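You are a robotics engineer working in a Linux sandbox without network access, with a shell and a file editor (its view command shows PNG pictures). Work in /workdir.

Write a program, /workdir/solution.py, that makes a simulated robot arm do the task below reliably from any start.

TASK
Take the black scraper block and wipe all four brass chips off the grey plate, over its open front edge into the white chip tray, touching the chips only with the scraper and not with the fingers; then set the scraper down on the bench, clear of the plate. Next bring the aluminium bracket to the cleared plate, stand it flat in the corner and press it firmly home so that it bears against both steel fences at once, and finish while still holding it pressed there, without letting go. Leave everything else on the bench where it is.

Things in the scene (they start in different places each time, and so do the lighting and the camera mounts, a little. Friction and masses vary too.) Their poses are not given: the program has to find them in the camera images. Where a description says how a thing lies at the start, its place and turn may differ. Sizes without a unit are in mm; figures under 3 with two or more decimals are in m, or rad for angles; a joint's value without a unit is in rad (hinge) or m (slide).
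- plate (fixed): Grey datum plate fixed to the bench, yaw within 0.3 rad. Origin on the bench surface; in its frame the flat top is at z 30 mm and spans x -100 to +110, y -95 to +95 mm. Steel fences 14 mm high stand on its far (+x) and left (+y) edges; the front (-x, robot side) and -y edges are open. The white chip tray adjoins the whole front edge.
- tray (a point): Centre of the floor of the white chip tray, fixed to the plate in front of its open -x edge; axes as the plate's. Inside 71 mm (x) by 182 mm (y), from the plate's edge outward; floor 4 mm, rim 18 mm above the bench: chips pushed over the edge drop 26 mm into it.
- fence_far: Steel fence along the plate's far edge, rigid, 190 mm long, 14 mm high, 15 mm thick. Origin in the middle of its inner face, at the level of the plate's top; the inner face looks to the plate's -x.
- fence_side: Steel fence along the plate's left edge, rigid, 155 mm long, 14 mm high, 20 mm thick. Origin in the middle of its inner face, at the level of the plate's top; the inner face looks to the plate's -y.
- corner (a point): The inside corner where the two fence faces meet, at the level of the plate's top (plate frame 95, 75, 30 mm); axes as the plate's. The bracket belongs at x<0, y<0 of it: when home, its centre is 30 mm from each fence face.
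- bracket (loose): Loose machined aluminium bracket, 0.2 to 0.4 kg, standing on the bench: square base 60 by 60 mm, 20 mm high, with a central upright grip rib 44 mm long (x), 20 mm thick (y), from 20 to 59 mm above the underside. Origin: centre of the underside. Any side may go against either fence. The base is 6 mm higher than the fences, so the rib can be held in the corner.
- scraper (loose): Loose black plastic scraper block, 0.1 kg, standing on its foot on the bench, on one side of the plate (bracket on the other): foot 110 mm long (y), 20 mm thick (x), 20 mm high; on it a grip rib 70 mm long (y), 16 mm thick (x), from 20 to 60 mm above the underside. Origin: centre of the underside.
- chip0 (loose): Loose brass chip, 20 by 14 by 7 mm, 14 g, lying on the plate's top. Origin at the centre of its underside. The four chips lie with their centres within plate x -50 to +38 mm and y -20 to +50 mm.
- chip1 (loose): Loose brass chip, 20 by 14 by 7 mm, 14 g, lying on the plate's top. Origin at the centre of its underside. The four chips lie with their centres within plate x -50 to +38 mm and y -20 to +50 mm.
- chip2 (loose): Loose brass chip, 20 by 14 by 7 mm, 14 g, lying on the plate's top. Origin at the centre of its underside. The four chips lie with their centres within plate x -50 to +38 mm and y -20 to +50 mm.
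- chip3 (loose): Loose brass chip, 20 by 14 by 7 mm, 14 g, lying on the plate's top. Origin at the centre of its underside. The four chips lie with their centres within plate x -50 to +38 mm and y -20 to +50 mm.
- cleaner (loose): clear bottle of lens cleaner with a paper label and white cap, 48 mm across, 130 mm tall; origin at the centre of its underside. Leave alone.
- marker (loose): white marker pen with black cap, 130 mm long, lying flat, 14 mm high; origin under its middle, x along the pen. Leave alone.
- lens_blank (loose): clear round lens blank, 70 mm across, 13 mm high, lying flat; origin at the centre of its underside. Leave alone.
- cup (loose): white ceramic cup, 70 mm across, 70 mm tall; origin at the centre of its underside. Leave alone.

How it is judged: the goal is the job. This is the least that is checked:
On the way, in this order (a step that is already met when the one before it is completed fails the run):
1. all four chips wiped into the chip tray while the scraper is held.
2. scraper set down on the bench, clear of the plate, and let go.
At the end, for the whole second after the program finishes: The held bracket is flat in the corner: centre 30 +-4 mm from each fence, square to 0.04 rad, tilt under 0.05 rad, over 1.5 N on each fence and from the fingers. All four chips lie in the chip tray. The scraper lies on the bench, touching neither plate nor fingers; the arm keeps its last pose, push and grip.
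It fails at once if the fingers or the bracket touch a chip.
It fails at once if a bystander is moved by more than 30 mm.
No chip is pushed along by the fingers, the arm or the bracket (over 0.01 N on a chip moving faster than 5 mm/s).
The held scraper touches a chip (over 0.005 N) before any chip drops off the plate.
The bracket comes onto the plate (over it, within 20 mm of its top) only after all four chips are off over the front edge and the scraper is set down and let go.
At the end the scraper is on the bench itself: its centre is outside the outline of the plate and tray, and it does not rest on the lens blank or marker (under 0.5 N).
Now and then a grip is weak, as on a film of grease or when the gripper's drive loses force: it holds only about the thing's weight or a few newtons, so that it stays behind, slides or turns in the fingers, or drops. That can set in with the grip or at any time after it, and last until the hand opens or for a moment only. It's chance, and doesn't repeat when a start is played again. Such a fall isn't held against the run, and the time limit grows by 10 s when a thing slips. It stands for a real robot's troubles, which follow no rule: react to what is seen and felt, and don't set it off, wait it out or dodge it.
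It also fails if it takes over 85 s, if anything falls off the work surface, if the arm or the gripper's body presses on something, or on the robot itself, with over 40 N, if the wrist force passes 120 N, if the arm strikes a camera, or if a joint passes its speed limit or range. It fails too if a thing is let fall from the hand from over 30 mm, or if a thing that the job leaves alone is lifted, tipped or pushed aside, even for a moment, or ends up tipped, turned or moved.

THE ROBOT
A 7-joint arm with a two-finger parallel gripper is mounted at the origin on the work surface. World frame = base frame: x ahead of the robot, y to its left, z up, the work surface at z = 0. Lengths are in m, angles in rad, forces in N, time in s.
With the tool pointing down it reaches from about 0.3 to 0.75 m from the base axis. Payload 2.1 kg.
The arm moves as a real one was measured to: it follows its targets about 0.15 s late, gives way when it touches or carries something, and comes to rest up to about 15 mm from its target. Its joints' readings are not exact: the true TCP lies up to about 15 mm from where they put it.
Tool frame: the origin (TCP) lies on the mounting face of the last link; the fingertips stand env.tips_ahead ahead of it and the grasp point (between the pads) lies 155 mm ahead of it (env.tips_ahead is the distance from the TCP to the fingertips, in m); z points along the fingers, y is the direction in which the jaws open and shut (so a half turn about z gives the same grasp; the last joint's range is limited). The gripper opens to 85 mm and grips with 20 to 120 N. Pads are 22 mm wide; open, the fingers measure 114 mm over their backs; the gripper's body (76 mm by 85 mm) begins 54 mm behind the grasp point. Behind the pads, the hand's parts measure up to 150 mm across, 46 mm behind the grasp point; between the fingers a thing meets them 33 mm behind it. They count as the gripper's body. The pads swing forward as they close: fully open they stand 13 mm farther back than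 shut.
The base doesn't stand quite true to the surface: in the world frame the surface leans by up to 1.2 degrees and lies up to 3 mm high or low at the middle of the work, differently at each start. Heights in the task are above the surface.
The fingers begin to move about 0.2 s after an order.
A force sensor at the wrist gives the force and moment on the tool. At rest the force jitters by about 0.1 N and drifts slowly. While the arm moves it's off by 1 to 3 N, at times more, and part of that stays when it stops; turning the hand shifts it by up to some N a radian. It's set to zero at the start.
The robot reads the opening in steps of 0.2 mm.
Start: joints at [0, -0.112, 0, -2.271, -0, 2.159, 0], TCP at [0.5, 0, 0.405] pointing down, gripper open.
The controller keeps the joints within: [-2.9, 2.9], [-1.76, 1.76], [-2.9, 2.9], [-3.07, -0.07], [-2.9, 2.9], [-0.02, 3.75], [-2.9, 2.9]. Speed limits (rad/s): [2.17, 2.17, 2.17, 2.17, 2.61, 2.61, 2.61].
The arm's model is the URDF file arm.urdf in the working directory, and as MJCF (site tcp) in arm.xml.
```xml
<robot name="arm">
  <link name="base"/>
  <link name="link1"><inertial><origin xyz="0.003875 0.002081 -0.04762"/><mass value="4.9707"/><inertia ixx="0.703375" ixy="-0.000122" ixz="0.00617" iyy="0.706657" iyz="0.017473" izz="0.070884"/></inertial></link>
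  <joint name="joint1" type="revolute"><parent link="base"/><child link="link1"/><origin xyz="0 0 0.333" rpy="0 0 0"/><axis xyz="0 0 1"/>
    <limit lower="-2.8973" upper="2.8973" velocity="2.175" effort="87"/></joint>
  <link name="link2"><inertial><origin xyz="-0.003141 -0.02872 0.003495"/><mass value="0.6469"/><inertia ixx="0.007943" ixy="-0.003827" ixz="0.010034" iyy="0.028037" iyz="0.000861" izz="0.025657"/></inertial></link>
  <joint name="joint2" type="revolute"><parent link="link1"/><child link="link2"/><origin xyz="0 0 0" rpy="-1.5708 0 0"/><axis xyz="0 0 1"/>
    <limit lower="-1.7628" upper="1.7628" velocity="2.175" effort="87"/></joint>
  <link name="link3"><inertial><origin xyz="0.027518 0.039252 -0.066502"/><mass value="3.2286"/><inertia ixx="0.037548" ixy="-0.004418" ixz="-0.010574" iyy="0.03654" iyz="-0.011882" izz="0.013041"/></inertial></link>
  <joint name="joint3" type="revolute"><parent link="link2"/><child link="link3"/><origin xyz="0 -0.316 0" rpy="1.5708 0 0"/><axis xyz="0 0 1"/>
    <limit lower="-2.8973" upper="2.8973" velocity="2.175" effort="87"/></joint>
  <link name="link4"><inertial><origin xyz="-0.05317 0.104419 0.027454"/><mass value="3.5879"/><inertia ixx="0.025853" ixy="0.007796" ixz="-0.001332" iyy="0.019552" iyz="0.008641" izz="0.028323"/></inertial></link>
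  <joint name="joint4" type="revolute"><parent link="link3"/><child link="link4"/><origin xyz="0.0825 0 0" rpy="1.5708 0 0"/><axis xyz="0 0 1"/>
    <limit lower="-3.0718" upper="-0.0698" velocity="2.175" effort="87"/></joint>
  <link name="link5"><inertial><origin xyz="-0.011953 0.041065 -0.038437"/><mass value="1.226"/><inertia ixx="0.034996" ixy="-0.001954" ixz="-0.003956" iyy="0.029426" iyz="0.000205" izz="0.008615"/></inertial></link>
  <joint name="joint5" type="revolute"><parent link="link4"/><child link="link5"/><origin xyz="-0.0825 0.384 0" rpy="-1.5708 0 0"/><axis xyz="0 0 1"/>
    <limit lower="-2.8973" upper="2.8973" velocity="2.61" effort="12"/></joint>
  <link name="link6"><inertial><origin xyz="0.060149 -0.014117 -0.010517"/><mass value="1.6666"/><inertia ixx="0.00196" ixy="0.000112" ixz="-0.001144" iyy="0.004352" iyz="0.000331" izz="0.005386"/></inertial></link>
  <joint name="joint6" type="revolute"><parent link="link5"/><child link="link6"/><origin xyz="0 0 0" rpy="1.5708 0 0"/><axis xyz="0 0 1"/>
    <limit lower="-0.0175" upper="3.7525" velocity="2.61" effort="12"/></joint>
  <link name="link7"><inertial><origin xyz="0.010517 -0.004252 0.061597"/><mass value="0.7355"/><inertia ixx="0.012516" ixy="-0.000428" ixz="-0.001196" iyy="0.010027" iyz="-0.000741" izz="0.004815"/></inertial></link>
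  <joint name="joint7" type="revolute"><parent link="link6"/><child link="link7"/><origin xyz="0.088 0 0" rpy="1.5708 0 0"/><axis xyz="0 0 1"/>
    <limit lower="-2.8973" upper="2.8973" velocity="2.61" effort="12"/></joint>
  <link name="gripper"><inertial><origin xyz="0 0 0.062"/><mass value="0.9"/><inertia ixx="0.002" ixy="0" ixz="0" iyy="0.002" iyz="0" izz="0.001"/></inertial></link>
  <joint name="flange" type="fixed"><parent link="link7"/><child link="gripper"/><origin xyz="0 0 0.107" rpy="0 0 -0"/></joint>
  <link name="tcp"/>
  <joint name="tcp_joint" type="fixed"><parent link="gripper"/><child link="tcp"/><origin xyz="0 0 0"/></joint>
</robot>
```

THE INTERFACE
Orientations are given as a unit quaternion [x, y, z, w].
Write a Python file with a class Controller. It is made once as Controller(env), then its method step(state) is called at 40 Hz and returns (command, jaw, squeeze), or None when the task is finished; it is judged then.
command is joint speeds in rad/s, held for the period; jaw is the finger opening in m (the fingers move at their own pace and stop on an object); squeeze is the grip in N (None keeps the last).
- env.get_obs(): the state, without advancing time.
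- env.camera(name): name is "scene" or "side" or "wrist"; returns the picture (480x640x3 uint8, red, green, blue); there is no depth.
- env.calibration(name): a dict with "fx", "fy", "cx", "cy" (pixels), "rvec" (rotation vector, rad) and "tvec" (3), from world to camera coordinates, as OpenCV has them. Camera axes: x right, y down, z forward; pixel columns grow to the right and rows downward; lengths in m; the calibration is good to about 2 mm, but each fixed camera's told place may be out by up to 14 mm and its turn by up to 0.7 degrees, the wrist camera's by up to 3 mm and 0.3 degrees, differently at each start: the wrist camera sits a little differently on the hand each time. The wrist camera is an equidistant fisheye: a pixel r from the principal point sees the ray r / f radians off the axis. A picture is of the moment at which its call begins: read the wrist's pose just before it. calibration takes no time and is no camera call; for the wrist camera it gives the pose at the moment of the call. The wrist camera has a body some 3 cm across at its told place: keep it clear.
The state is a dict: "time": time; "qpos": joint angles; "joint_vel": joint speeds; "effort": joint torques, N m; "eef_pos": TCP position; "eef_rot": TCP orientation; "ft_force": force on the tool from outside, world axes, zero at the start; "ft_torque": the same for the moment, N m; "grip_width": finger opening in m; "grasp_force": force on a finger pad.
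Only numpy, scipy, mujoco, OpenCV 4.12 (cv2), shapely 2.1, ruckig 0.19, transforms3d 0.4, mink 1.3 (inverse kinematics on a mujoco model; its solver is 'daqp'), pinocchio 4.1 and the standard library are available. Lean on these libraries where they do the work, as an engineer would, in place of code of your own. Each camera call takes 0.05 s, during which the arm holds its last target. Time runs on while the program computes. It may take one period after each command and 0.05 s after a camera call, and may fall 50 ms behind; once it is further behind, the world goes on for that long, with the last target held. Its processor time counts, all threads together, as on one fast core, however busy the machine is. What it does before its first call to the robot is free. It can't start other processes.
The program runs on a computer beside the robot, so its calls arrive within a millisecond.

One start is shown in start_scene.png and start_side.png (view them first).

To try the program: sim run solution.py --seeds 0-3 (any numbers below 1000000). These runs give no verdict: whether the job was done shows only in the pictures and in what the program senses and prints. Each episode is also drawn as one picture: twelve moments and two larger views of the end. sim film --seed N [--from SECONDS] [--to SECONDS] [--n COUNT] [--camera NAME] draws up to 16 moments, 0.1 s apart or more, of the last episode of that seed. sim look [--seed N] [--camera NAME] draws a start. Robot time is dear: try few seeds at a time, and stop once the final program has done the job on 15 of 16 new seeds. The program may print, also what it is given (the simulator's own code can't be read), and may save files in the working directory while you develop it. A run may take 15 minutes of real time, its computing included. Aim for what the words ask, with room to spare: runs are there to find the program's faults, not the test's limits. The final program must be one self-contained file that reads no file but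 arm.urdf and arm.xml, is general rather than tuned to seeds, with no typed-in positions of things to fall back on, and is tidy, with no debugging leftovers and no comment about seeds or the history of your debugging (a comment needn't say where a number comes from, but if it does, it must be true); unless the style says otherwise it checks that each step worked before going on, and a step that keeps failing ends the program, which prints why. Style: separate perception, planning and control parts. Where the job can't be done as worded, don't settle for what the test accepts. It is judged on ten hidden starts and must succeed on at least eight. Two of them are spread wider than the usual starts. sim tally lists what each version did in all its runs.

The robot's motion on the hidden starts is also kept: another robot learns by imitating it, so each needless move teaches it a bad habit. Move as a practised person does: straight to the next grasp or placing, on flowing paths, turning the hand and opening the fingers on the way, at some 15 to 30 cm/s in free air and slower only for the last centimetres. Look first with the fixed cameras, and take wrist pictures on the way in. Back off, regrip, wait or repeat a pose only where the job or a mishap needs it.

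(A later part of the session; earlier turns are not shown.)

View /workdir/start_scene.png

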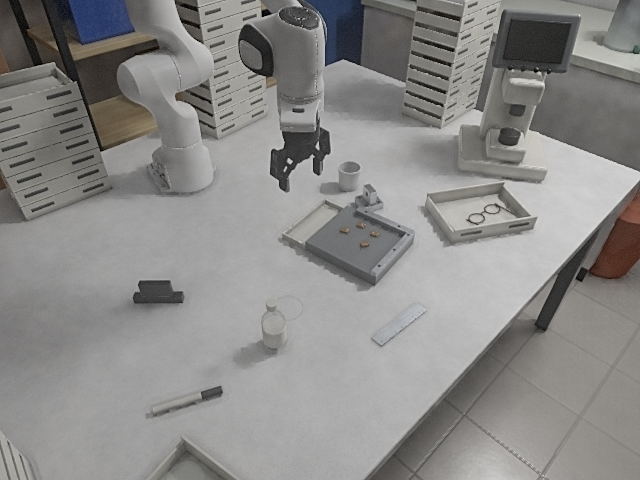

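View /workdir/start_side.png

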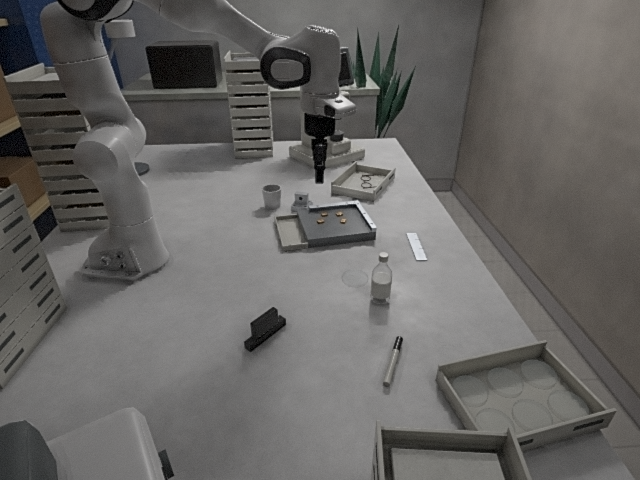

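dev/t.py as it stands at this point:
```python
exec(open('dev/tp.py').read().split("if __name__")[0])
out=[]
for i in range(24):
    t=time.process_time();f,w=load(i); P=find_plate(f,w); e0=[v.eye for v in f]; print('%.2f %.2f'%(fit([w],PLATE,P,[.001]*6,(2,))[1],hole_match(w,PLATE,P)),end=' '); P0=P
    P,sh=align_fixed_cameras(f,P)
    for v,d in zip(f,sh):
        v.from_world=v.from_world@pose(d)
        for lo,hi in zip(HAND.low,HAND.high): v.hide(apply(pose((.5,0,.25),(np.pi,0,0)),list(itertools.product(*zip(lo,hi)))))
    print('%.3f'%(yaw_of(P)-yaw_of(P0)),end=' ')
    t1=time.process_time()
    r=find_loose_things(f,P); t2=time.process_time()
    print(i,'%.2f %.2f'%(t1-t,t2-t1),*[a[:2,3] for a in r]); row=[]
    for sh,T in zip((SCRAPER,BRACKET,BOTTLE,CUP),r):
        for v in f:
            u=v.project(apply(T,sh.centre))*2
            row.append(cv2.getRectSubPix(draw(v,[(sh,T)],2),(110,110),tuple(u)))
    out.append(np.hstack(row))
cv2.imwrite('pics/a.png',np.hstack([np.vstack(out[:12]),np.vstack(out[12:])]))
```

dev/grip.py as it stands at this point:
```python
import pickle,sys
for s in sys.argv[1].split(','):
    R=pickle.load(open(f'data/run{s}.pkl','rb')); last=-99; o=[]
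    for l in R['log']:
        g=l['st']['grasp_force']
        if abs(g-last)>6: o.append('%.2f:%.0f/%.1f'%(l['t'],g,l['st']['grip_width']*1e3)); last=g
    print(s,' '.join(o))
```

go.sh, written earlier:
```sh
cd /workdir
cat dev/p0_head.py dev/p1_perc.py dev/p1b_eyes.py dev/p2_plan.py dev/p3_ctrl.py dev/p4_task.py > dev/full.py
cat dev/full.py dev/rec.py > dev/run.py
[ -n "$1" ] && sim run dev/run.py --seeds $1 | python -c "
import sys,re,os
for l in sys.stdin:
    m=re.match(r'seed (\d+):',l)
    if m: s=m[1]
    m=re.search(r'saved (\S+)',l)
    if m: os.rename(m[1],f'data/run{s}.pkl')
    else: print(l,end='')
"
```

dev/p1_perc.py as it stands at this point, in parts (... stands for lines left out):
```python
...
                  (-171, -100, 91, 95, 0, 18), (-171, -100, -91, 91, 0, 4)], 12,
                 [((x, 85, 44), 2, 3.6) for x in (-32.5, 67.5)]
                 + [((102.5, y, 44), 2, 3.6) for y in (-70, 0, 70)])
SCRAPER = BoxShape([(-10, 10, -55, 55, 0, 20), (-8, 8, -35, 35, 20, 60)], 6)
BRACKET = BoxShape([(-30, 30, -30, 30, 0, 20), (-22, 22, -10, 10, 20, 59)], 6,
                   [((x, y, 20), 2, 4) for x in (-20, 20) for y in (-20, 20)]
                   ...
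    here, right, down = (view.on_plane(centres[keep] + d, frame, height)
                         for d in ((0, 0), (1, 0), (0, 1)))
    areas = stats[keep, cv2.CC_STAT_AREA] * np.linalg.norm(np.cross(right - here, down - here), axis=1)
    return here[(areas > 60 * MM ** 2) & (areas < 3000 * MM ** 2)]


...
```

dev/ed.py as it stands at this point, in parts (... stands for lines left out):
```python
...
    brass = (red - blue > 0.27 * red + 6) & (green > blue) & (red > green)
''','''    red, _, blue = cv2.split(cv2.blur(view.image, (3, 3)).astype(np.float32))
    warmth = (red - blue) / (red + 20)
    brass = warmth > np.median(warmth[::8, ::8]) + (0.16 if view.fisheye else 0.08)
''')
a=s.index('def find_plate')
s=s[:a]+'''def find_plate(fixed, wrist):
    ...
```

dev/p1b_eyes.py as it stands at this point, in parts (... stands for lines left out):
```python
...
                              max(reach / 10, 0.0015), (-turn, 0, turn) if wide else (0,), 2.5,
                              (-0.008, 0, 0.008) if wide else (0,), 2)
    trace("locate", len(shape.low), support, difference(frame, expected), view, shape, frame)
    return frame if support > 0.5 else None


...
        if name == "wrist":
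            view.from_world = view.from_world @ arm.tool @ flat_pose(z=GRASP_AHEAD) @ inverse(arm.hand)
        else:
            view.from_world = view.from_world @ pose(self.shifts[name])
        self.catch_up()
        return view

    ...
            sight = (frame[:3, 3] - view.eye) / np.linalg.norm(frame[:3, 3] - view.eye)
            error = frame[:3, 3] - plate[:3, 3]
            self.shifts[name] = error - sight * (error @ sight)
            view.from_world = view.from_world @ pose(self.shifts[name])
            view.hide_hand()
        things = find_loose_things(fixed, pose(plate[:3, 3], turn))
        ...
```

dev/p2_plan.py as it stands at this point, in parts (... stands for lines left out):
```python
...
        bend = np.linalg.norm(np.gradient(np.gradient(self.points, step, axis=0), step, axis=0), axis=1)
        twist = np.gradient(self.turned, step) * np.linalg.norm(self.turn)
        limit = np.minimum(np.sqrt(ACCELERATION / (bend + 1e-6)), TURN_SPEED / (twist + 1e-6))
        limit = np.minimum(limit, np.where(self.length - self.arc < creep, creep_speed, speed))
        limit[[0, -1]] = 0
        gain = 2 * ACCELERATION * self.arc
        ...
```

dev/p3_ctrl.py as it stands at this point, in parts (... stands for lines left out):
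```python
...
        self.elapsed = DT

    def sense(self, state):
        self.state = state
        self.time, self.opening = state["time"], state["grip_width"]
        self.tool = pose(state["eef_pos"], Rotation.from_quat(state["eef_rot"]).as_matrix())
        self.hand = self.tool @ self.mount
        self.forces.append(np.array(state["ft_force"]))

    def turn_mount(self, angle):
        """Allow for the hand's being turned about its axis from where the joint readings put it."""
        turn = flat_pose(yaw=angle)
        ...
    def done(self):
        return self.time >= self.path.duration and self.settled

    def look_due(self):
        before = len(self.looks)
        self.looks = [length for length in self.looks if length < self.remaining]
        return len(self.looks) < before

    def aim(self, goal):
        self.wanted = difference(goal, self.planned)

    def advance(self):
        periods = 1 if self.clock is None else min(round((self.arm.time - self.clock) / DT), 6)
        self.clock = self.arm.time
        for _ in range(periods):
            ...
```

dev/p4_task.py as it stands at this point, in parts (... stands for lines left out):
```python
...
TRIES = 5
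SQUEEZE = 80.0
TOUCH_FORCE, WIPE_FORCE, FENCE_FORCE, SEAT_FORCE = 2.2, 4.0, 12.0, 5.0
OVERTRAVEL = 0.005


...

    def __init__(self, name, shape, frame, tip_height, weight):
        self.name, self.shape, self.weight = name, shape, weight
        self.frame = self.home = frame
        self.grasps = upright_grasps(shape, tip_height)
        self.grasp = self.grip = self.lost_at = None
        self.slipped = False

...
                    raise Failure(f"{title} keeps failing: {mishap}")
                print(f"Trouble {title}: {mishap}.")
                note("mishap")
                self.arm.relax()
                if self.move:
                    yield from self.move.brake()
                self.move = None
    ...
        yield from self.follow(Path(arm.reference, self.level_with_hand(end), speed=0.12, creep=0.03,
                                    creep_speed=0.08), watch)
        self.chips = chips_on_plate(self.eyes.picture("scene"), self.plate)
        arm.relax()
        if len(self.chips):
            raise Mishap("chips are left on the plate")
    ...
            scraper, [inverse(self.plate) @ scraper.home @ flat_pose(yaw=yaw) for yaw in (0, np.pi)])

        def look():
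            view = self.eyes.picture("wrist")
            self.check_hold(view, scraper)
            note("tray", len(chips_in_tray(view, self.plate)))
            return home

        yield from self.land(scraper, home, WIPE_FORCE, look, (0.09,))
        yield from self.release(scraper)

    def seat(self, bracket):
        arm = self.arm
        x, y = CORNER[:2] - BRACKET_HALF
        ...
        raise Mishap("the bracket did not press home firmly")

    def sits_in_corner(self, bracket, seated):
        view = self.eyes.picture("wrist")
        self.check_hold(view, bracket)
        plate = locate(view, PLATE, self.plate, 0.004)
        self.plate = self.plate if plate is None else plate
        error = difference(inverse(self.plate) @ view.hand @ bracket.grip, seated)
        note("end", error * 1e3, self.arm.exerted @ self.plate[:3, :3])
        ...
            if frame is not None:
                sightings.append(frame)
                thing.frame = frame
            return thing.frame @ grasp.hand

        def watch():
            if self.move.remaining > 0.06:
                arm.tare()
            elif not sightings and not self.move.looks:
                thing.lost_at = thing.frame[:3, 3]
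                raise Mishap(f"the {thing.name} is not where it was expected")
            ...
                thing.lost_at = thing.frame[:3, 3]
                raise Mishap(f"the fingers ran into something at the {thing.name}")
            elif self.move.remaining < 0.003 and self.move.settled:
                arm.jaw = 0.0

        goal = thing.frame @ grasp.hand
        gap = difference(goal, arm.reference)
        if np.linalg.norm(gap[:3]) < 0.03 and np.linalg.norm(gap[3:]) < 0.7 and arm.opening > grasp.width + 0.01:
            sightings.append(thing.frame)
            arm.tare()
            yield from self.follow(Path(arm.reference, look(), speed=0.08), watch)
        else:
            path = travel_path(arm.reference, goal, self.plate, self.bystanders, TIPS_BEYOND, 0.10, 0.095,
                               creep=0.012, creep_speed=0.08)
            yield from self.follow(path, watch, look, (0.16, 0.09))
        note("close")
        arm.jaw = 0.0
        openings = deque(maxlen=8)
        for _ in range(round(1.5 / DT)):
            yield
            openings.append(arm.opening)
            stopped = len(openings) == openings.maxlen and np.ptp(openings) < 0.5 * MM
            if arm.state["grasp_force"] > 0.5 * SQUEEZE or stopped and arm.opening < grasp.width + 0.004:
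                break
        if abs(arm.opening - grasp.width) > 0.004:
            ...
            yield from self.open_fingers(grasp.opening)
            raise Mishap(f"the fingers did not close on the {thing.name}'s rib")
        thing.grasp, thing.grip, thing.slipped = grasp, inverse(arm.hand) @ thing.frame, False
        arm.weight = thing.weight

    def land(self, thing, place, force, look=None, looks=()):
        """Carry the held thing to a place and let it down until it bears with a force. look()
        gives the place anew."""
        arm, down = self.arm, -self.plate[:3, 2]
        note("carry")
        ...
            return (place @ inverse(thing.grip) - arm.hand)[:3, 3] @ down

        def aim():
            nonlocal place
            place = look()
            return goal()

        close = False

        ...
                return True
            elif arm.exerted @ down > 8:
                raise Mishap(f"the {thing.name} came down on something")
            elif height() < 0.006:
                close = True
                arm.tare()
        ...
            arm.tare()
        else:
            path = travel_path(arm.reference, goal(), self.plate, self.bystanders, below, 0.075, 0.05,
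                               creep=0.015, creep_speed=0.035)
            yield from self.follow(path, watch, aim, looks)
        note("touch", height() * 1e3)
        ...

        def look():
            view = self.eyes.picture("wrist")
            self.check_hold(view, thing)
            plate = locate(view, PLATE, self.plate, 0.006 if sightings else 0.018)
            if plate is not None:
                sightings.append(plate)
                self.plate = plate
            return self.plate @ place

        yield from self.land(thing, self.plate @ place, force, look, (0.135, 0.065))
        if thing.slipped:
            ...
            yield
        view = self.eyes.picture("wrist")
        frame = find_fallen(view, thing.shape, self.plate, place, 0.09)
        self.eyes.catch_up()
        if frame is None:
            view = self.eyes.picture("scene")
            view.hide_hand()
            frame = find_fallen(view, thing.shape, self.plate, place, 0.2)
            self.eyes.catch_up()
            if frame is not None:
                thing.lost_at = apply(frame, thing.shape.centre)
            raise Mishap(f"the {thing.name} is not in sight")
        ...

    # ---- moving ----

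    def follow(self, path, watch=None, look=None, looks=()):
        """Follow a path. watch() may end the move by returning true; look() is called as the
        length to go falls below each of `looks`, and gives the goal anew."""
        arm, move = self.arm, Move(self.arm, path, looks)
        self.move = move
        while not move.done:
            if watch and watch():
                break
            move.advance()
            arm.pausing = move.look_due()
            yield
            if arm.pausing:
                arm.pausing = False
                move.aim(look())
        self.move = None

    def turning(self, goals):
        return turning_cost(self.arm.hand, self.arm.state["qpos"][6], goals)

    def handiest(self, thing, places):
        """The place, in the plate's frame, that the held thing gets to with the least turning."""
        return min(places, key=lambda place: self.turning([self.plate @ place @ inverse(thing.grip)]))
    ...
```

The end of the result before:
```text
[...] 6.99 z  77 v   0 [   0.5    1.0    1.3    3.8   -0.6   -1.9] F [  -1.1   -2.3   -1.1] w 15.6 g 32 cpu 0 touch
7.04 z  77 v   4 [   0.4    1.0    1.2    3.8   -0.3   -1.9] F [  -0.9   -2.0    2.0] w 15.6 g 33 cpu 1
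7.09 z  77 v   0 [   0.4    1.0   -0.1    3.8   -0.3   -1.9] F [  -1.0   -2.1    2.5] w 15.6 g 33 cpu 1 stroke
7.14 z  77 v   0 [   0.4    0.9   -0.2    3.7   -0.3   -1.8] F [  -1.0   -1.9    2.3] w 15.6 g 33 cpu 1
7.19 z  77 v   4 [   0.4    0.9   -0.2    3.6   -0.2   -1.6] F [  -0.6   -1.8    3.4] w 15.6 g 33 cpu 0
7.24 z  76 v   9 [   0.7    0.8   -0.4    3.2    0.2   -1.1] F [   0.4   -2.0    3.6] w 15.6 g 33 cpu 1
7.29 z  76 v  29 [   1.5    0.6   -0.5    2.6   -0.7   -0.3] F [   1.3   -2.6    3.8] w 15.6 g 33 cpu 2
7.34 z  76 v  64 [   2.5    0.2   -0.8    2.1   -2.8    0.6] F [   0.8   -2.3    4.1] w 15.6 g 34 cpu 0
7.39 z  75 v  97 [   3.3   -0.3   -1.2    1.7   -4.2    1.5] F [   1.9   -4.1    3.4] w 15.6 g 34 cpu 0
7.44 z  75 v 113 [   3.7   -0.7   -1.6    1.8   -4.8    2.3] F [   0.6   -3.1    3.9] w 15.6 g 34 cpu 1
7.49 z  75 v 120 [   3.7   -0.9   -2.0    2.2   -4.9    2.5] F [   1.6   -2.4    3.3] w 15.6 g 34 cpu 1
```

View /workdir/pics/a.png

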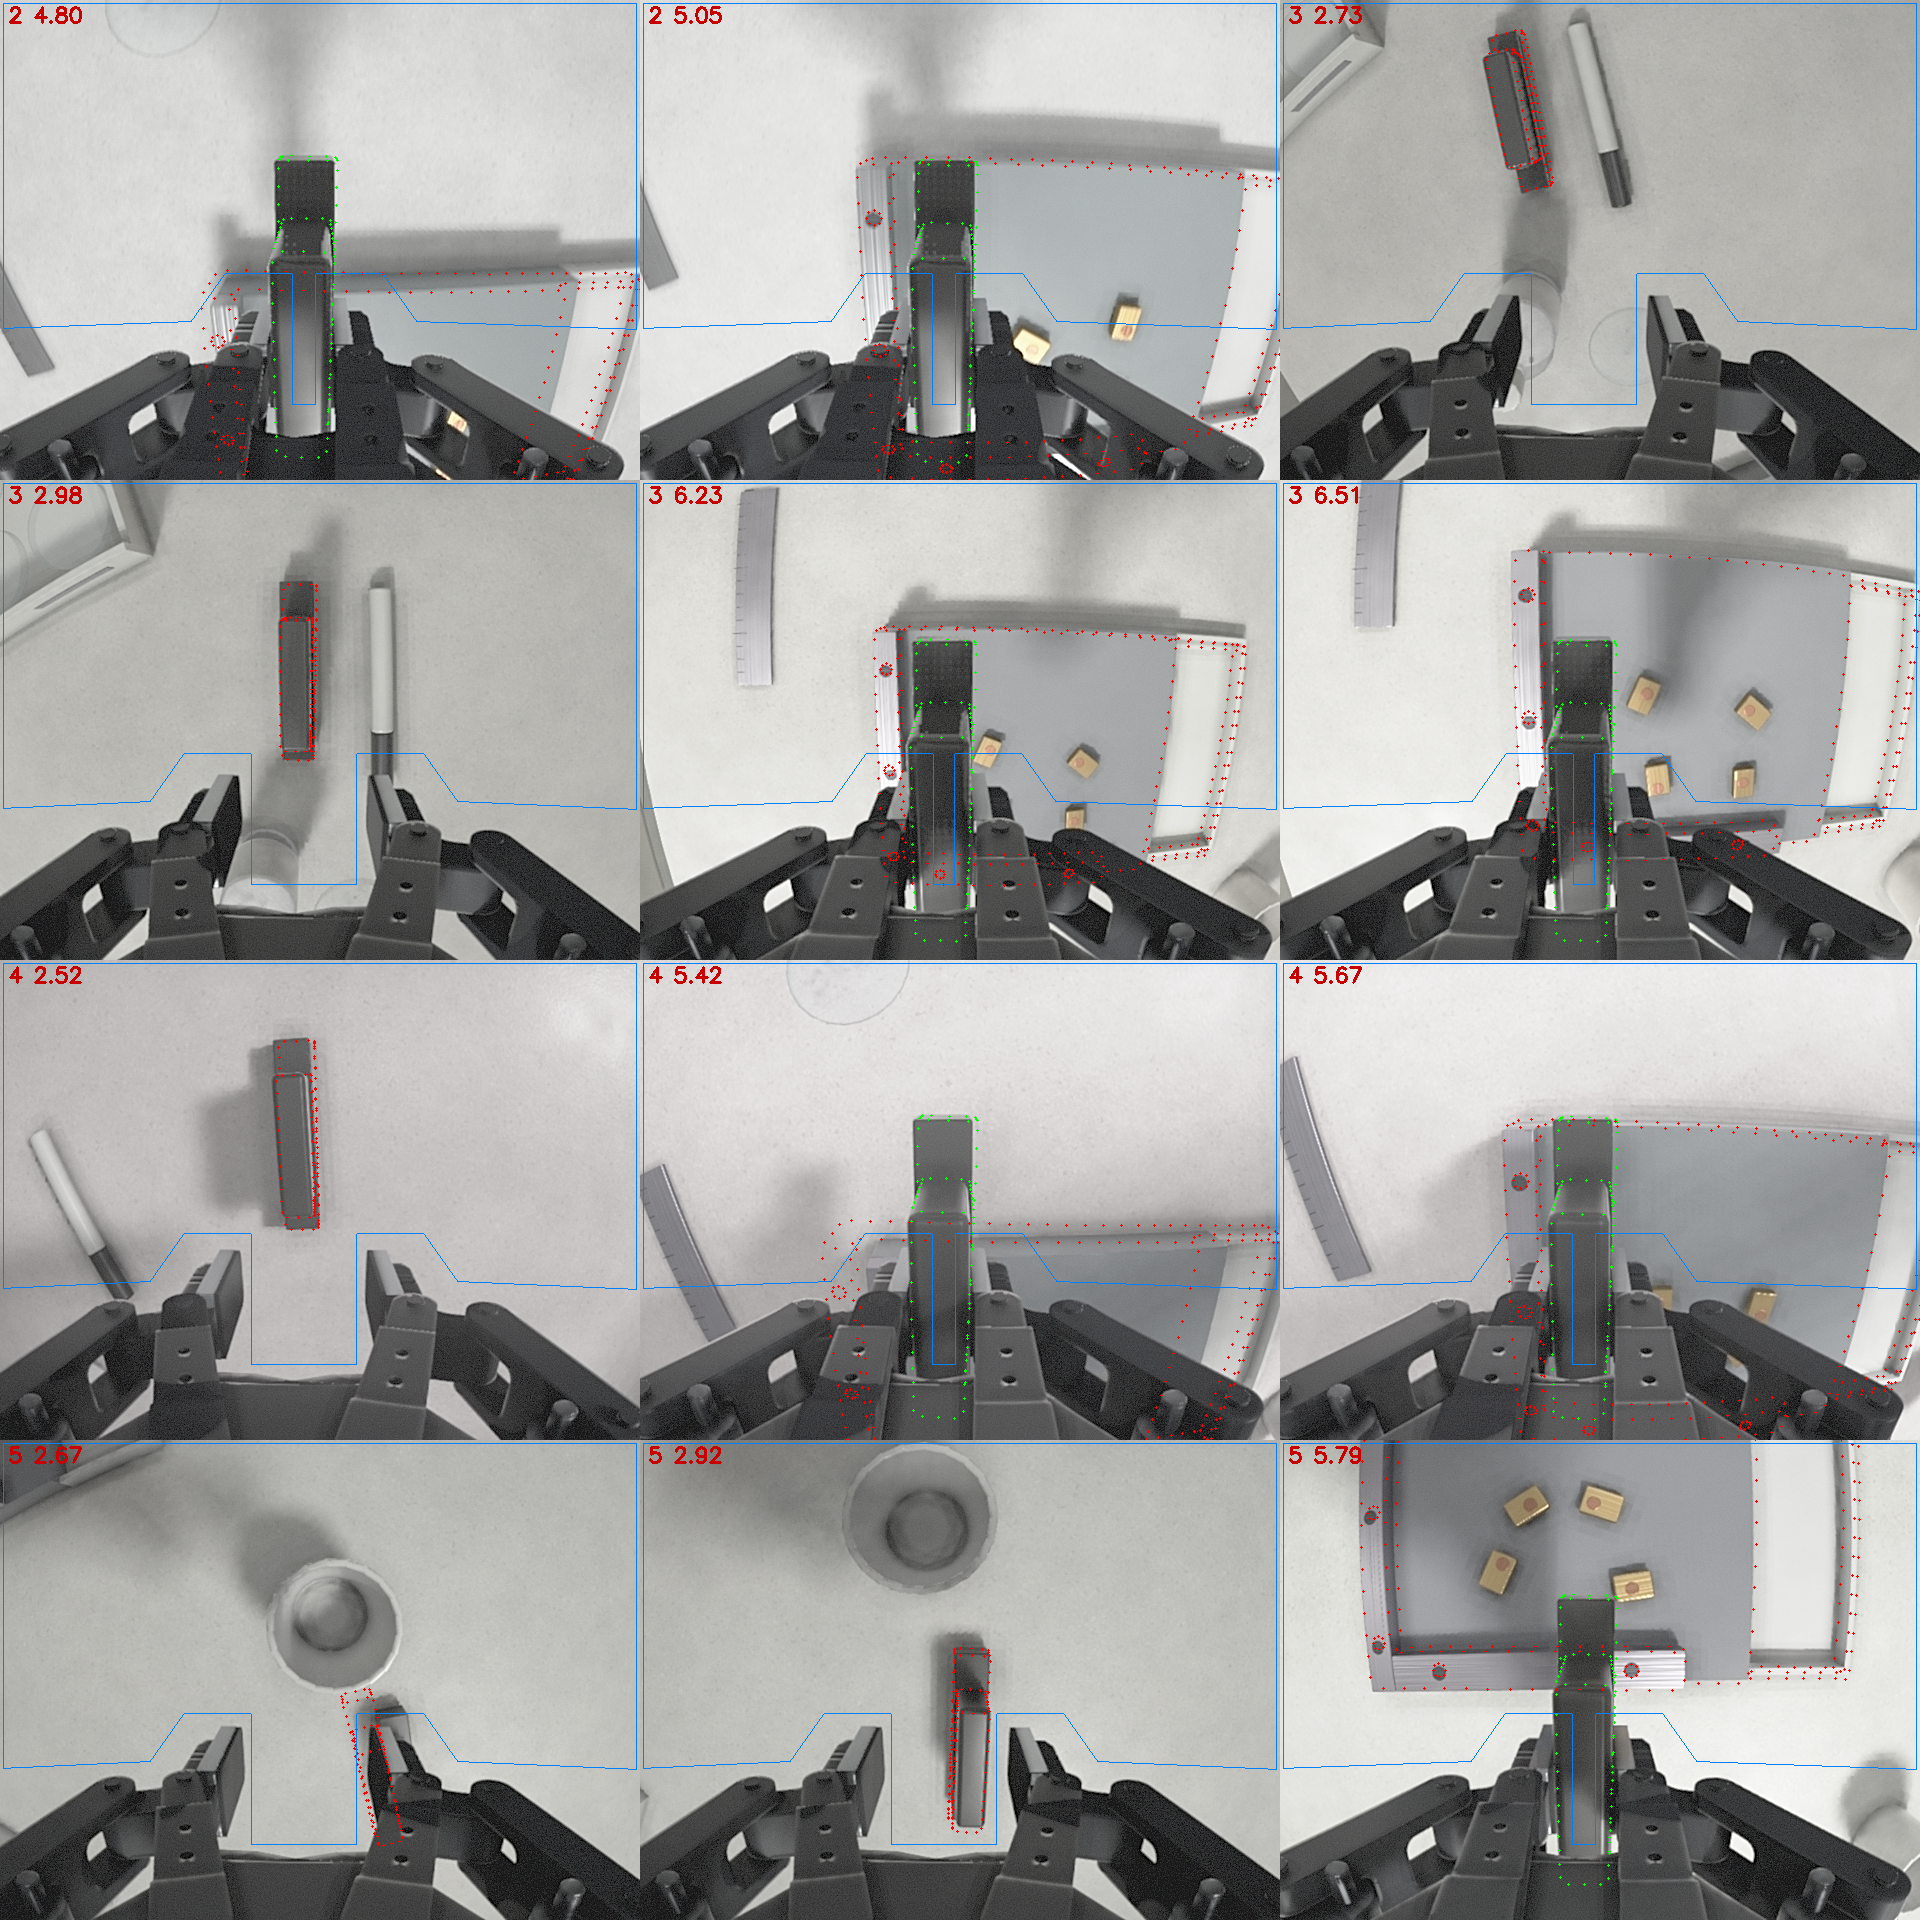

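```bash
cd /workdir; cat > dev/ed.py <<'E'
def sub(f,*pairs):
    s=open(f'dev/{f}.py').read()
    for a,b in zip(pairs[::2],pairs[1::2]):
        if isinstance(a,tuple):
            i=s.index(a[0]); j=s.index(a[1],i); s=s[:i]+b+s[j:]
        else:
            assert a in s,a
            s=s.replace(a,b)
    open(f'dev/{f}.py','w').write(s)
E
cat > dev/t.py <<'E'
from ed import sub
sub('p1_perc',"SCRAPER = BoxShape([(-10, 10, -55, 55, 0, 20), (-8, 8, -35, 35, 20, 60)], 6)",
"# The scraper's edges are rounded, so they show a little inside its nominal size.\nSCRAPER = BoxShape([(-9.8, 9.8, -54.5, 54.5, 0, 19.8), (-7.8, 7.8, -34.5, 34.5, 19.8, 59.6)], 6)",
"    return here[(areas > 60 * MM ** 2) & (areas < 3000 * MM ** 2)]","    return here[(areas > 60 * MM ** 2) & (areas < 3000 * MM ** 2)]",
"    brass = warmth > np.median(warmth[::8, ::8]) + (0.16 if view.fisheye else 0.08)\n","    brass = (warmth > np.median(warmth[::8, ::8]) + (0.16 if view.fisheye else 0.08)) & (red > 45)\n")
sub('p1b_eyes','''            view.from_world = view.from_world @ pose(self.shifts[name])
        self.catch_up()
        return view''','''            view.from_world = view.from_world @ pose(self.shifts[name])
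        return view''',
'''    return frame if support > 0.5 else None''','''    in_sight = view.sees(view.edges_of(shape, frame)[1]).sum()
    return frame if support > 0.52 and in_sight > 28 else None''')
sub('p2_plan',"np.where(self.length - self.arc < creep, creep_speed, speed))","speed)\n        if creep:\n            limit = np.minimum(limit, creep_speed + 5 * np.maximum(self.length - self.arc - creep, 0))")
sub('p3_ctrl',('    def look_due','    def aim'),'''    def look_due(self):
        """Whether a picture is due. One before the last waits until the hand doesn't hide the goal."""
        ahead, aside, _ = apply(inverse(self.arm.hand), self.planned[:3, 3])
        later = [length for length in self.looks if length < self.remaining]
        if later and ahead > (0.02 if abs(aside) < 0.025 else -0.01):
            return False
        due, self.looks = len(later) < len(self.looks), later
        return due

''',
"        self.forces.append(np.array(state[\"ft_force\"]))\n","        if fresh:\n            self.forces.append(np.array(state[\"ft_force\"]))\n",
"        self.state = state\n","        fresh = self.state is None or state[\"time\"] > self.time\n        self.state = state\n")
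sub('p4_task',('    def follow(','    def turning('),'''    def follow(self, path, watch=None, look=None, looks=()):
        """Follow a path. watch() may end the move by returning true. look() is started when a
        picture is due; it may spread its work over some periods, and yields the goal anew."""
        arm, move = self.arm, Move(self.arm, path, looks)
        self.move, looking = move, iter(())
        while not move.done:
            goal = next(looking, None)
            if goal is not None:
                move.aim(goal)
            self.eyes.catch_up()
            if watch and watch():
                break
            move.advance()
            arm.pausing = move.look_due()
            yield
            if arm.pausing:
                arm.pausing, looking = False, look()
        self.move = None

''',
'''            return thing.frame @ grasp.hand

''','''            yield thing.frame @ grasp.hand

''',
"Path(arm.reference, look(), speed=0.08), watch)","Path(arm.reference, next(look()), speed=0.08), watch)",
"elif not sightings and not self.move.looks:","elif not sightings:",
"(0.16, 0.09))","(0.16, 0.08))",
'''            nonlocal place
            place = look()
            return goal()
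''','''            nonlocal place
            for place in look():
                yield goal()
''',
'''            self.check_hold(view, thing)
            plate =''','''            self.check_hold(view, thing)
            yield self.plate @ place
            plate =''',
'''            return self.plate @ place
''','''            yield self.plate @ place
''',
'''            view = self.eyes.picture("wrist")
            self.check_hold(view, scraper)
            note("tray", len(chips_in_tray(view, self.plate)))
            return home
''','''            self.check_hold(self.eyes.picture("wrist"), scraper)
            yield home
''',
'''        yield from self.release(scraper)

    def seat''','''        yield from self.release(scraper)

    def seat''',
"elif height() < 0.006:","elif self.move.remaining < CREEP - 0.006:",
"creep=0.015, creep_speed=0.035","creep=CREEP, creep_speed=0.04",
"OVERTRAVEL = 0.005","OVERTRAVEL, CREEP = 0.006, 0.017",
"        arm.weight = thing.weight\n","        thing.home = thing.frame if thing.home is None else thing.home\n        arm.weight = thing.weight\n",
"self.frame = self.home = frame","self.frame = frame",
"self.grasp = self.grip = self.lost_at = None","self.home = self.grasp = self.grip = self.lost_at = None",
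"gives the place anew","yields the place anew",
'''        arm.jaw = 0.0
        openings''','''        arm.jaw = 0.0
        if thing.shape is BRACKET:
            for c in ("scene", "side"):
                view = self.eyes.picture(c)
                note("tray", len(chips_in_tray(view, self.plate)), len(chips_on_plate(view, self.plate)))
                self.eyes.catch_up()
                yield
        openings''',
'''        arm.relax()
        if len(self.chips):''','''        self.eyes.catch_up()
        arm.relax()
        if len(self.chips):''')
E
python dev/t.py; bash dev/go.sh 6-15 > data/o.txt; grep -v -e held -e '^ *[0-9.]* \(pick\|close\|carry\|stroke\|open\|slide\|press\)$' -e drawn data/o.txt | cut -c1-150;  python dev/grip.py 6,7,8,9,10,11,12,13,14,15; grep held data/o.txt | awk '{print $4}' | sort | head -5
```

```text
seed 6: ran (21.22 s, 0.84 s of it while the program computed)
  peaks (forces smoothed over 0.04 s; joint_speed as a share of its limit): {'wrist_N': 18.05, 'joint_speed': 0.69}
  printed:
       2.64 locate  sup 0.90 [  9.1   5.3  -4.3  -0.1  -1.1 -38.2]
       2.94 locate  sup 0.81 [-0.7  0.3  5.4  0.4 -1.  -4.6]
       6.09 locate plate sup 0.90 [ 0.5 -0.5 -1.6 -1.  -0.4  0.9]
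    6.84 touch -2.457305826926246
    11.67 touch -1.1000361424859386
       15.09 locate  sup 0.80 [ -4.2  -5.4  -2.7   0.5  -0.2 -15.4]
       15.17 locate  sup 0.77 [-0.4  0.1 -0.6  0.2 -0.4 -7.2]
    15.79 tray 1 0
    15.87 tray 2 0
       17.49 locate plate sup 0.82 [-0.9 -2.9 -0.2 -3.   1.3 -1.2]
       17.77 locate plate sup 0.89 [ 0.7  1.6  0.9 -1.4  0.3  1.2]
    18.49 touch -1.1553947461868288
       19.87 locate plate sup 0.88 [ 0.1  2.5  0.1 -1.3  0.2  1.7]
    19.87 end [-0.2 -0.5 -1.1  1.8 -1.4 -2.8] [12.6 12.5 -4.5]
seed 7: ran (25.32 s, 0.79 s of it while the program computed)
  peaks (forces smoothed over 0.04 s; joint_speed as a share of its limit): {'wrist_N': 9.2, 'joint_speed': 0.51}
  printed:
       2.12 locate  sup 0.81 [ -6.7  -4.1  -6.7  -0.4   0.6 -15.7]
       4.69 locate plate sup 0.81 [-3.2  3.5  2.9  0.5  0.6 -5.2]
       4.94 locate plate sup 0.72 [ 1.   0.4 -2.3  1.6 -1.3  2.8]
    5.54 touch 2.7466578421395798
    Trouble wiping the plate: the scraper slipped in the fingers.
    5.89 mishap
       5.89 locate  sup 0.69 [  0.6   2.    0.4   0.7   0.2 -23.8]
    6.49 touch 0.3959759906640569
    11.67 touch 4.93543258595532
    Trouble putting the scraper away: the scraper did not come to rest on the surface.
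    13.17 mishap
    14.39 touch 5.37518616955968
    Trouble putting the scraper away: the scraper did not come to rest on the surface.
    15.89 mishap
    17.09 touch 5.684455086996387
    Trouble putting the scraper away: the scraper did not come to rest on the surface.
    18.59 mishap
    19.79 touch 6.140082170622192
    Trouble putting the scraper away: the scraper did not come to rest on the surface.
    21.29 mishap
    22.52 touch 5.827911199870655
    Stopped: putting the scraper away keeps failing: the scraper did not come to rest on the surface.
seed 8: ran (18.63 s, 0.73 s of it while the program computed)
  peaks (forces smoothed over 0.04 s; joint_speed as a share of its limit): {'wrist_N': 18.62, 'joint_speed': 0.73}
  printed:
       2.18 locate  sup 0.81 [ 0.3  3.5 -6.6  0.3 -1.5  3.1]
       2.48 locate  sup 0.73 [-1.5  2.7  8.3 -0.1 -1.6 -3.4]
       5.06 locate plate sup 0.66 [-0.9  0.3 -1.2  0.3 -0.7 -0.9]
    5.68 touch 1.976865289964515
    9.88 touch 1.3092835770262714
       12.68 locate  sup 0.66 [-2.5 -4.  -0.8 -0.5  0.5  4.3]
    13.38 tray 2 0
    13.46 tray 2 0
       15.23 locate plate sup 0.84 [ 0.3  2.2 -0.2  0.  -0.8  5.2]
    15.96 touch 0.3011296084255687
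       17.28 locate plate sup 0.82 [-0.2  0.5  0.4  0.   0.  -8.8]
    17.28 end [ 0.6  0.9 -0.1 -0.8 -3.5 14.3] [13.7 13.1 -5. ]
seed 9: ran (19.9 s, 0.78 s of it while the program computed)
  peaks (forces smoothed over 0.04 s; joint_speed as a share of its limit): {'wrist_N': 18.84, 'joint_speed': 0.67}
  printed:
       2.08 locate  sup 0.73 [ 1.6  6.7 -3.2  0.8 -1.  -5.2]
       2.35 locate  sup 0.80 [-0.1 -0.9  4.2 -0.2 -0.   1.8]
       5.08 locate plate sup 0.69 [ 3.2  0.1 -0.1 -0.2 -1.4  2.3]
    5.75 touch 0.48759798368340085
    9.85 touch 0.19596706307316245
       13.18 locate  sup 0.77 [-9.4 -8.3  4.9  0.   1.   8.8]
    13.88 tray 2 0
    13.95 tray 0 0
       16.52 locate plate sup 0.81 [-3.6  2.2  0.6 -1.   0.8 -3.2]
    17.23 touch -1.0005861754467247
       18.55 locate plate sup 0.64 [  2.3   2.    2.   -0.2   0.1 -10.5]
    18.55 end [-2.2  0.9 -1.9  0.6 -3.2 14.5] [13.  13.  -4.8]
seed 10: ran (26.2 s, 0.82 s of it while the program computed)
  peaks (forces smoothed over 0.04 s; joint_speed as a share of its limit): {'wrist_N': 13.2, 'joint_speed': 0.41}
  printed:
       2.55 locate  sup 0.82 [-10.5  -5.5  -7.5  -0.3   0.2  -0.5]
       5.05 locate plate sup 0.87 [-5.4  2.  -1.9  0.4  0.4  4.3]
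       5.30 locate plate sup 0.84 [ 0.6  0.5  0.4  1.1 -0.3  0.4]
    6.03 touch -0.4284352943636169
    Trouble wiping the plate: the scraper slipped in the fingers.
    6.38 mishap
       6.38 locate  sup 0.81 [ 0.   0.3  0.4 -0.3  1.2 -8.7]
    7.03 touch 0.37419004768718317
    11.85 touch 6.584790400888186
    Trouble putting the scraper away: the scraper did not come to rest on the surface.
    13.35 mishap
    14.75 touch 6.701856007211686
    Trouble putting the scraper away: the scraper did not come to rest on the surface.
    16.25 mishap
    17.65 touch 7.078755839305895
    Trouble putting the scraper away: the scraper did not come to rest on the surface.
    19.15 mishap
    20.52 touch 7.29225432294363
    Trouble putting the scraper away: the scraper did not come to rest on the surface.
    22.02 mishap
    23.40 touch 7.455713830227504
    Stopped: putting the scraper away keeps failing: the scraper did not come to rest on the surface.
seed 11: ran (20.22 s, 0.84 s of it while the program computed)
  peaks (forces smoothed over 0.04 s; joint_speed as a share of its limit): {'wrist_N': 19.95, 'joint_speed': 0.5}
  printed:
       2.42 locate  sup 0.67 [ 3.1  8.4 -2.8 -0.  -0.2 -1.6]
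       4.47 locate plate sup 0.42 [ 1.5  3.5 -2.4  0.7 -0.2 -4.1]
       4.72 locate plate sup 0.54 [ 1.2  3.1 -6.5  1.3  0.4  0.8]
    5.27 touch 5.224388487870871
    Trouble wiping the plate: the scraper did not come to rest on the surface.
    6.77 mishap
       6.87 locate plate sup 0.89 [-4.4 -0.7  5.9  0.1  0.6  1.8]
    7.92 touch -0.8575985604145678
    11.59 touch 3.833565161573967
       14.12 locate  sup 0.49 [-2.2 -2.9  0.3 -0.1  0.5  5.9]
       14.44 locate  sup 0.67 [-4.2 -1.7 -3.5  0.6 -0.   7.6]
    15.09 tray 2 0
    15.17 tray 2 0
       16.87 locate plate sup 0.49 [ 3.7 -0.6 -0.1  0.1 -0.7 -7.7]
    17.57 touch -0.9465484745919706
       18.87 locate plate sup 0.80 [ 4.3 -1.2 -0.4 -0.4 -0.4 -4.7]
    18.87 end [ 1.   0.3  0.3  1.2 -8.2  3.2] [13.4 13.8 -5.6]
seed 12: ran (21.53 s, 0.86 s of it while the program computed)
  peaks (forces smoothed over 0.04 s; joint_speed as a share of its limit): {'wrist_N': 18.68, 'joint_speed': 0.79}
  printed:
       2.11 locate  sup 0.82 [ -0.9 -10.9  -0.2  -0.9  -1.   12.1]
       2.41 locate  sup 0.83 [-2.9 -0.   2.5 -0.1 -0.1 -0.6]
       5.56 locate plate sup 0.83 [ 1.3  3.1  3.5  0.4 -0.4  6.3]
    6.06 touch 5.627974904722341
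    Trouble wiping the plate: the scraper slipped in the fingers.
    6.41 mishap
       6.41 locate  sup 0.78 [ 0.9  3.8 -1.4 -0.3 -1.4 -1.9]
    6.88 touch -1.4367477858040163
    12.88 touch 1.4142884170399785
       16.16 locate  sup 0.72 [  2.9   8.3   3.2   1.2   0.2 -25. ]
    16.86 tray 2 0
    16.93 tray 2 0
       18.23 locate plate sup 0.77 [-0.4  1.4 -3.3 -2.3  0.7 -7.2]
    18.86 touch 3.3713173669482357
       20.18 locate plate sup 0.80 [-0.2  0.6  5.1 -0.4 -0.1  0.2]
    20.18 end [ 0.9  0.7 -0.5  3.6 -1.6  1. ] [13.6 13.  -4.8]
seed 13: ran (20.16 s, 0.76 s of it while the program computed)
  peaks (forces smoothed over 0.04 s; joint_speed as a share of its limit): {'wrist_N': 19.02, 'joint_speed': 0.72}
  printed:
       1.78 locate  sup 0.93 [ -4.3  -4.3   0.3  -1.7  -2.4 -10.9]
       2.16 locate  sup 0.76 [-1.8 -0.1  0.5  0.9  2.6 -0.9]
       5.06 locate plate sup 0.87 [-2.   1.4  2.3 -0.3  0.6  3.5]
    5.91 touch -3.5546262309593897
    10.86 touch -4.9940602752618934
       14.13 locate  sup 0.74 [ 0.3  3.5  7.6 -0.4  0.7 23.5]
    14.81 tray 1 0
    14.88 tray 1 0
       16.73 locate plate sup 0.85 [ 2.2  2.9  0.7 -0.4  1.3  2.2]
    17.46 touch -1.692912025620436
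       18.81 locate plate sup 0.81 [ 0.3  0.4 -0.3 -0.1 -0.7  2.8]
    18.81 end [ 0.3 -0.4 -0.8  2.9  0.  -2. ] [13.3 13.4 -4.9]
seed 14: ran (22.55 s, 0.78 s of it while the program computed)
  peaks (forces smoothed over 0.04 s; joint_speed as a share of its limit): {'wrist_N': 8.08, 'joint_speed': 0.7}
  printed:
       2.12 locate  sup 0.70 [ 4.4  6.6 -8.7  0.3 -1.3 13.6]
       2.42 locate  sup 0.78 [-0.2 -4.3  3.1 -0.2 -0.4 -1.4]
       4.50 locate plate sup 0.69 [ 3.9 -2.8 -0.6 -0.5 -0.5 -3.2]
    5.10 touch 1.7827213411299818
    8.97 touch 5.890248369922542
    Trouble putting the scraper away: the scraper did not come to rest on the surface.
    10.47 mishap
    11.68 touch 5.655817732114762
    Trouble putting the scraper away: the scraper did not come to rest on the surface.
    13.18 mishap
    14.38 touch 5.547266933786116
    Trouble putting the scraper away: the scraper did not come to rest on the surface.
    15.88 mishap
    17.05 touch 5.6342774180755315
    Trouble putting the scraper away: the scraper did not come to rest on the surface.
    18.55 mishap
    19.75 touch 5.289490168739948
    Stopped: putting the scraper away keeps failing: the scraper did not come to rest on the surface.
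seed 15: ran (25.93 s, 0.76 s of it while the program computed)
  peaks (forces smoothed over 0.04 s; joint_speed as a share of its limit): {'wrist_N': 14.06, 'joint_speed': 0.39}
  printed:
       2.48 locate  sup 0.62 [ 1.5 11.8 -2.4  0.3  0.7 -5.6]
       4.96 locate plate sup 0.45 [1.4 3.  5.9 0.5 0.8 4.7]
       5.23 locate plate sup 0.52 [ 3.6  2.7 -4.9  1.5  1.1  7.3]
    6.01 touch -1.8820217475712884
    Trouble wiping the plate: the scraper slipped in the fingers.
    6.36 mishap
       6.36 locate  sup 0.82 [ 0.  -0.4  1.5  0.3 -1.6 -6.7]
    7.08 touch 1.4500275779572456
    11.48 touch 8.729865527484186
    Trouble putting the scraper away: the scraper did not come to rest on the surface.
    12.98 mishap
    14.31 touch 8.858344061542015
    Trouble putting the scraper away: the scraper did not come to rest on the surface.
    15.81 mishap
    17.26 touch 8.563160210098951
    Trouble putting the scraper away: the scraper did not come to rest on the surface.
    18.76 mishap
    20.18 touch 8.442433309808958
    Trouble putting the scraper away: the scraper did not come to rest on the surface.
    21.68 mishap
    23.13 touch 8.292770241869286
    Stopped: putting the scraper away keeps failing: the scraper did not come to rest on the surface.
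10 run
6 0.99:0/85.5 3.82:33/15.6 3.84:79/15.1 11.89:0/17.5 16.02:14/19.9 16.04:81/18.9
7 0.94:0/85.5 3.02:35/15.6 3.04:81/15.1 5.77:0/17.5 6.47:33/15.6 6.49:78/15.1
8 0.88:0/85.5 3.38:30/15.6 3.41:78/15.1 7.38:85/14.9 10.11:0/17.3 13.61:16/19.9 13.63:79/19.0
9 0.93:0/85.5 3.25:31/15.6 3.27:78/15.1 7.35:85/14.9 10.07:0/17.3 14.10:31/19.9 14.12:79/19.0
10 0.97:0/85.5 3.40:14/19.2 3.42:73/16.3 6.03:79/15.6 6.25:26/18.2 6.28:0/21.5 7.00:32/15.6 7.03:78/15.1 9.35:86/15.1
11 0.99:0/85.5 3.27:13/19.2 3.29:71/16.3 3.32:78/15.6 11.82:28/17.8 11.84:0/21.1 15.32:16/19.9 15.34:80/19.0
12 1.01:0/85.5 3.31:34/15.6 3.33:78/15.1 6.28:0/17.5 6.86:33/15.6 6.88:78/15.1 7.26:43/15.6 7.28:27/15.7 7.33:20/15.7 10.06:14/15.9 13.11:0/18.2 17.08:8/19.7 17.11:80/19.0
13 0.91:0/85.5 3.03:32/15.6 3.06:79/15.1 3.76:41/15.4 3.78:22/15.7 3.83:14/15.7 7.63:81/15.1 11.11:0/17.5 15.03:12/19.9 15.06:80/19.0
14 0.93:0/85.5 3.27:13/19.2 3.30:69/16.3 3.33:78/15.2 19.75:84/15.2
15 0.91:0/85.5 3.36:14/19.2 3.38:72/16.3 3.41:78/15.6 6.23:26/18.0 6.26:0/21.5 7.06:27/15.6 7.08:79/14.9
0.58
0.61
0.65
0.65
0.66
```

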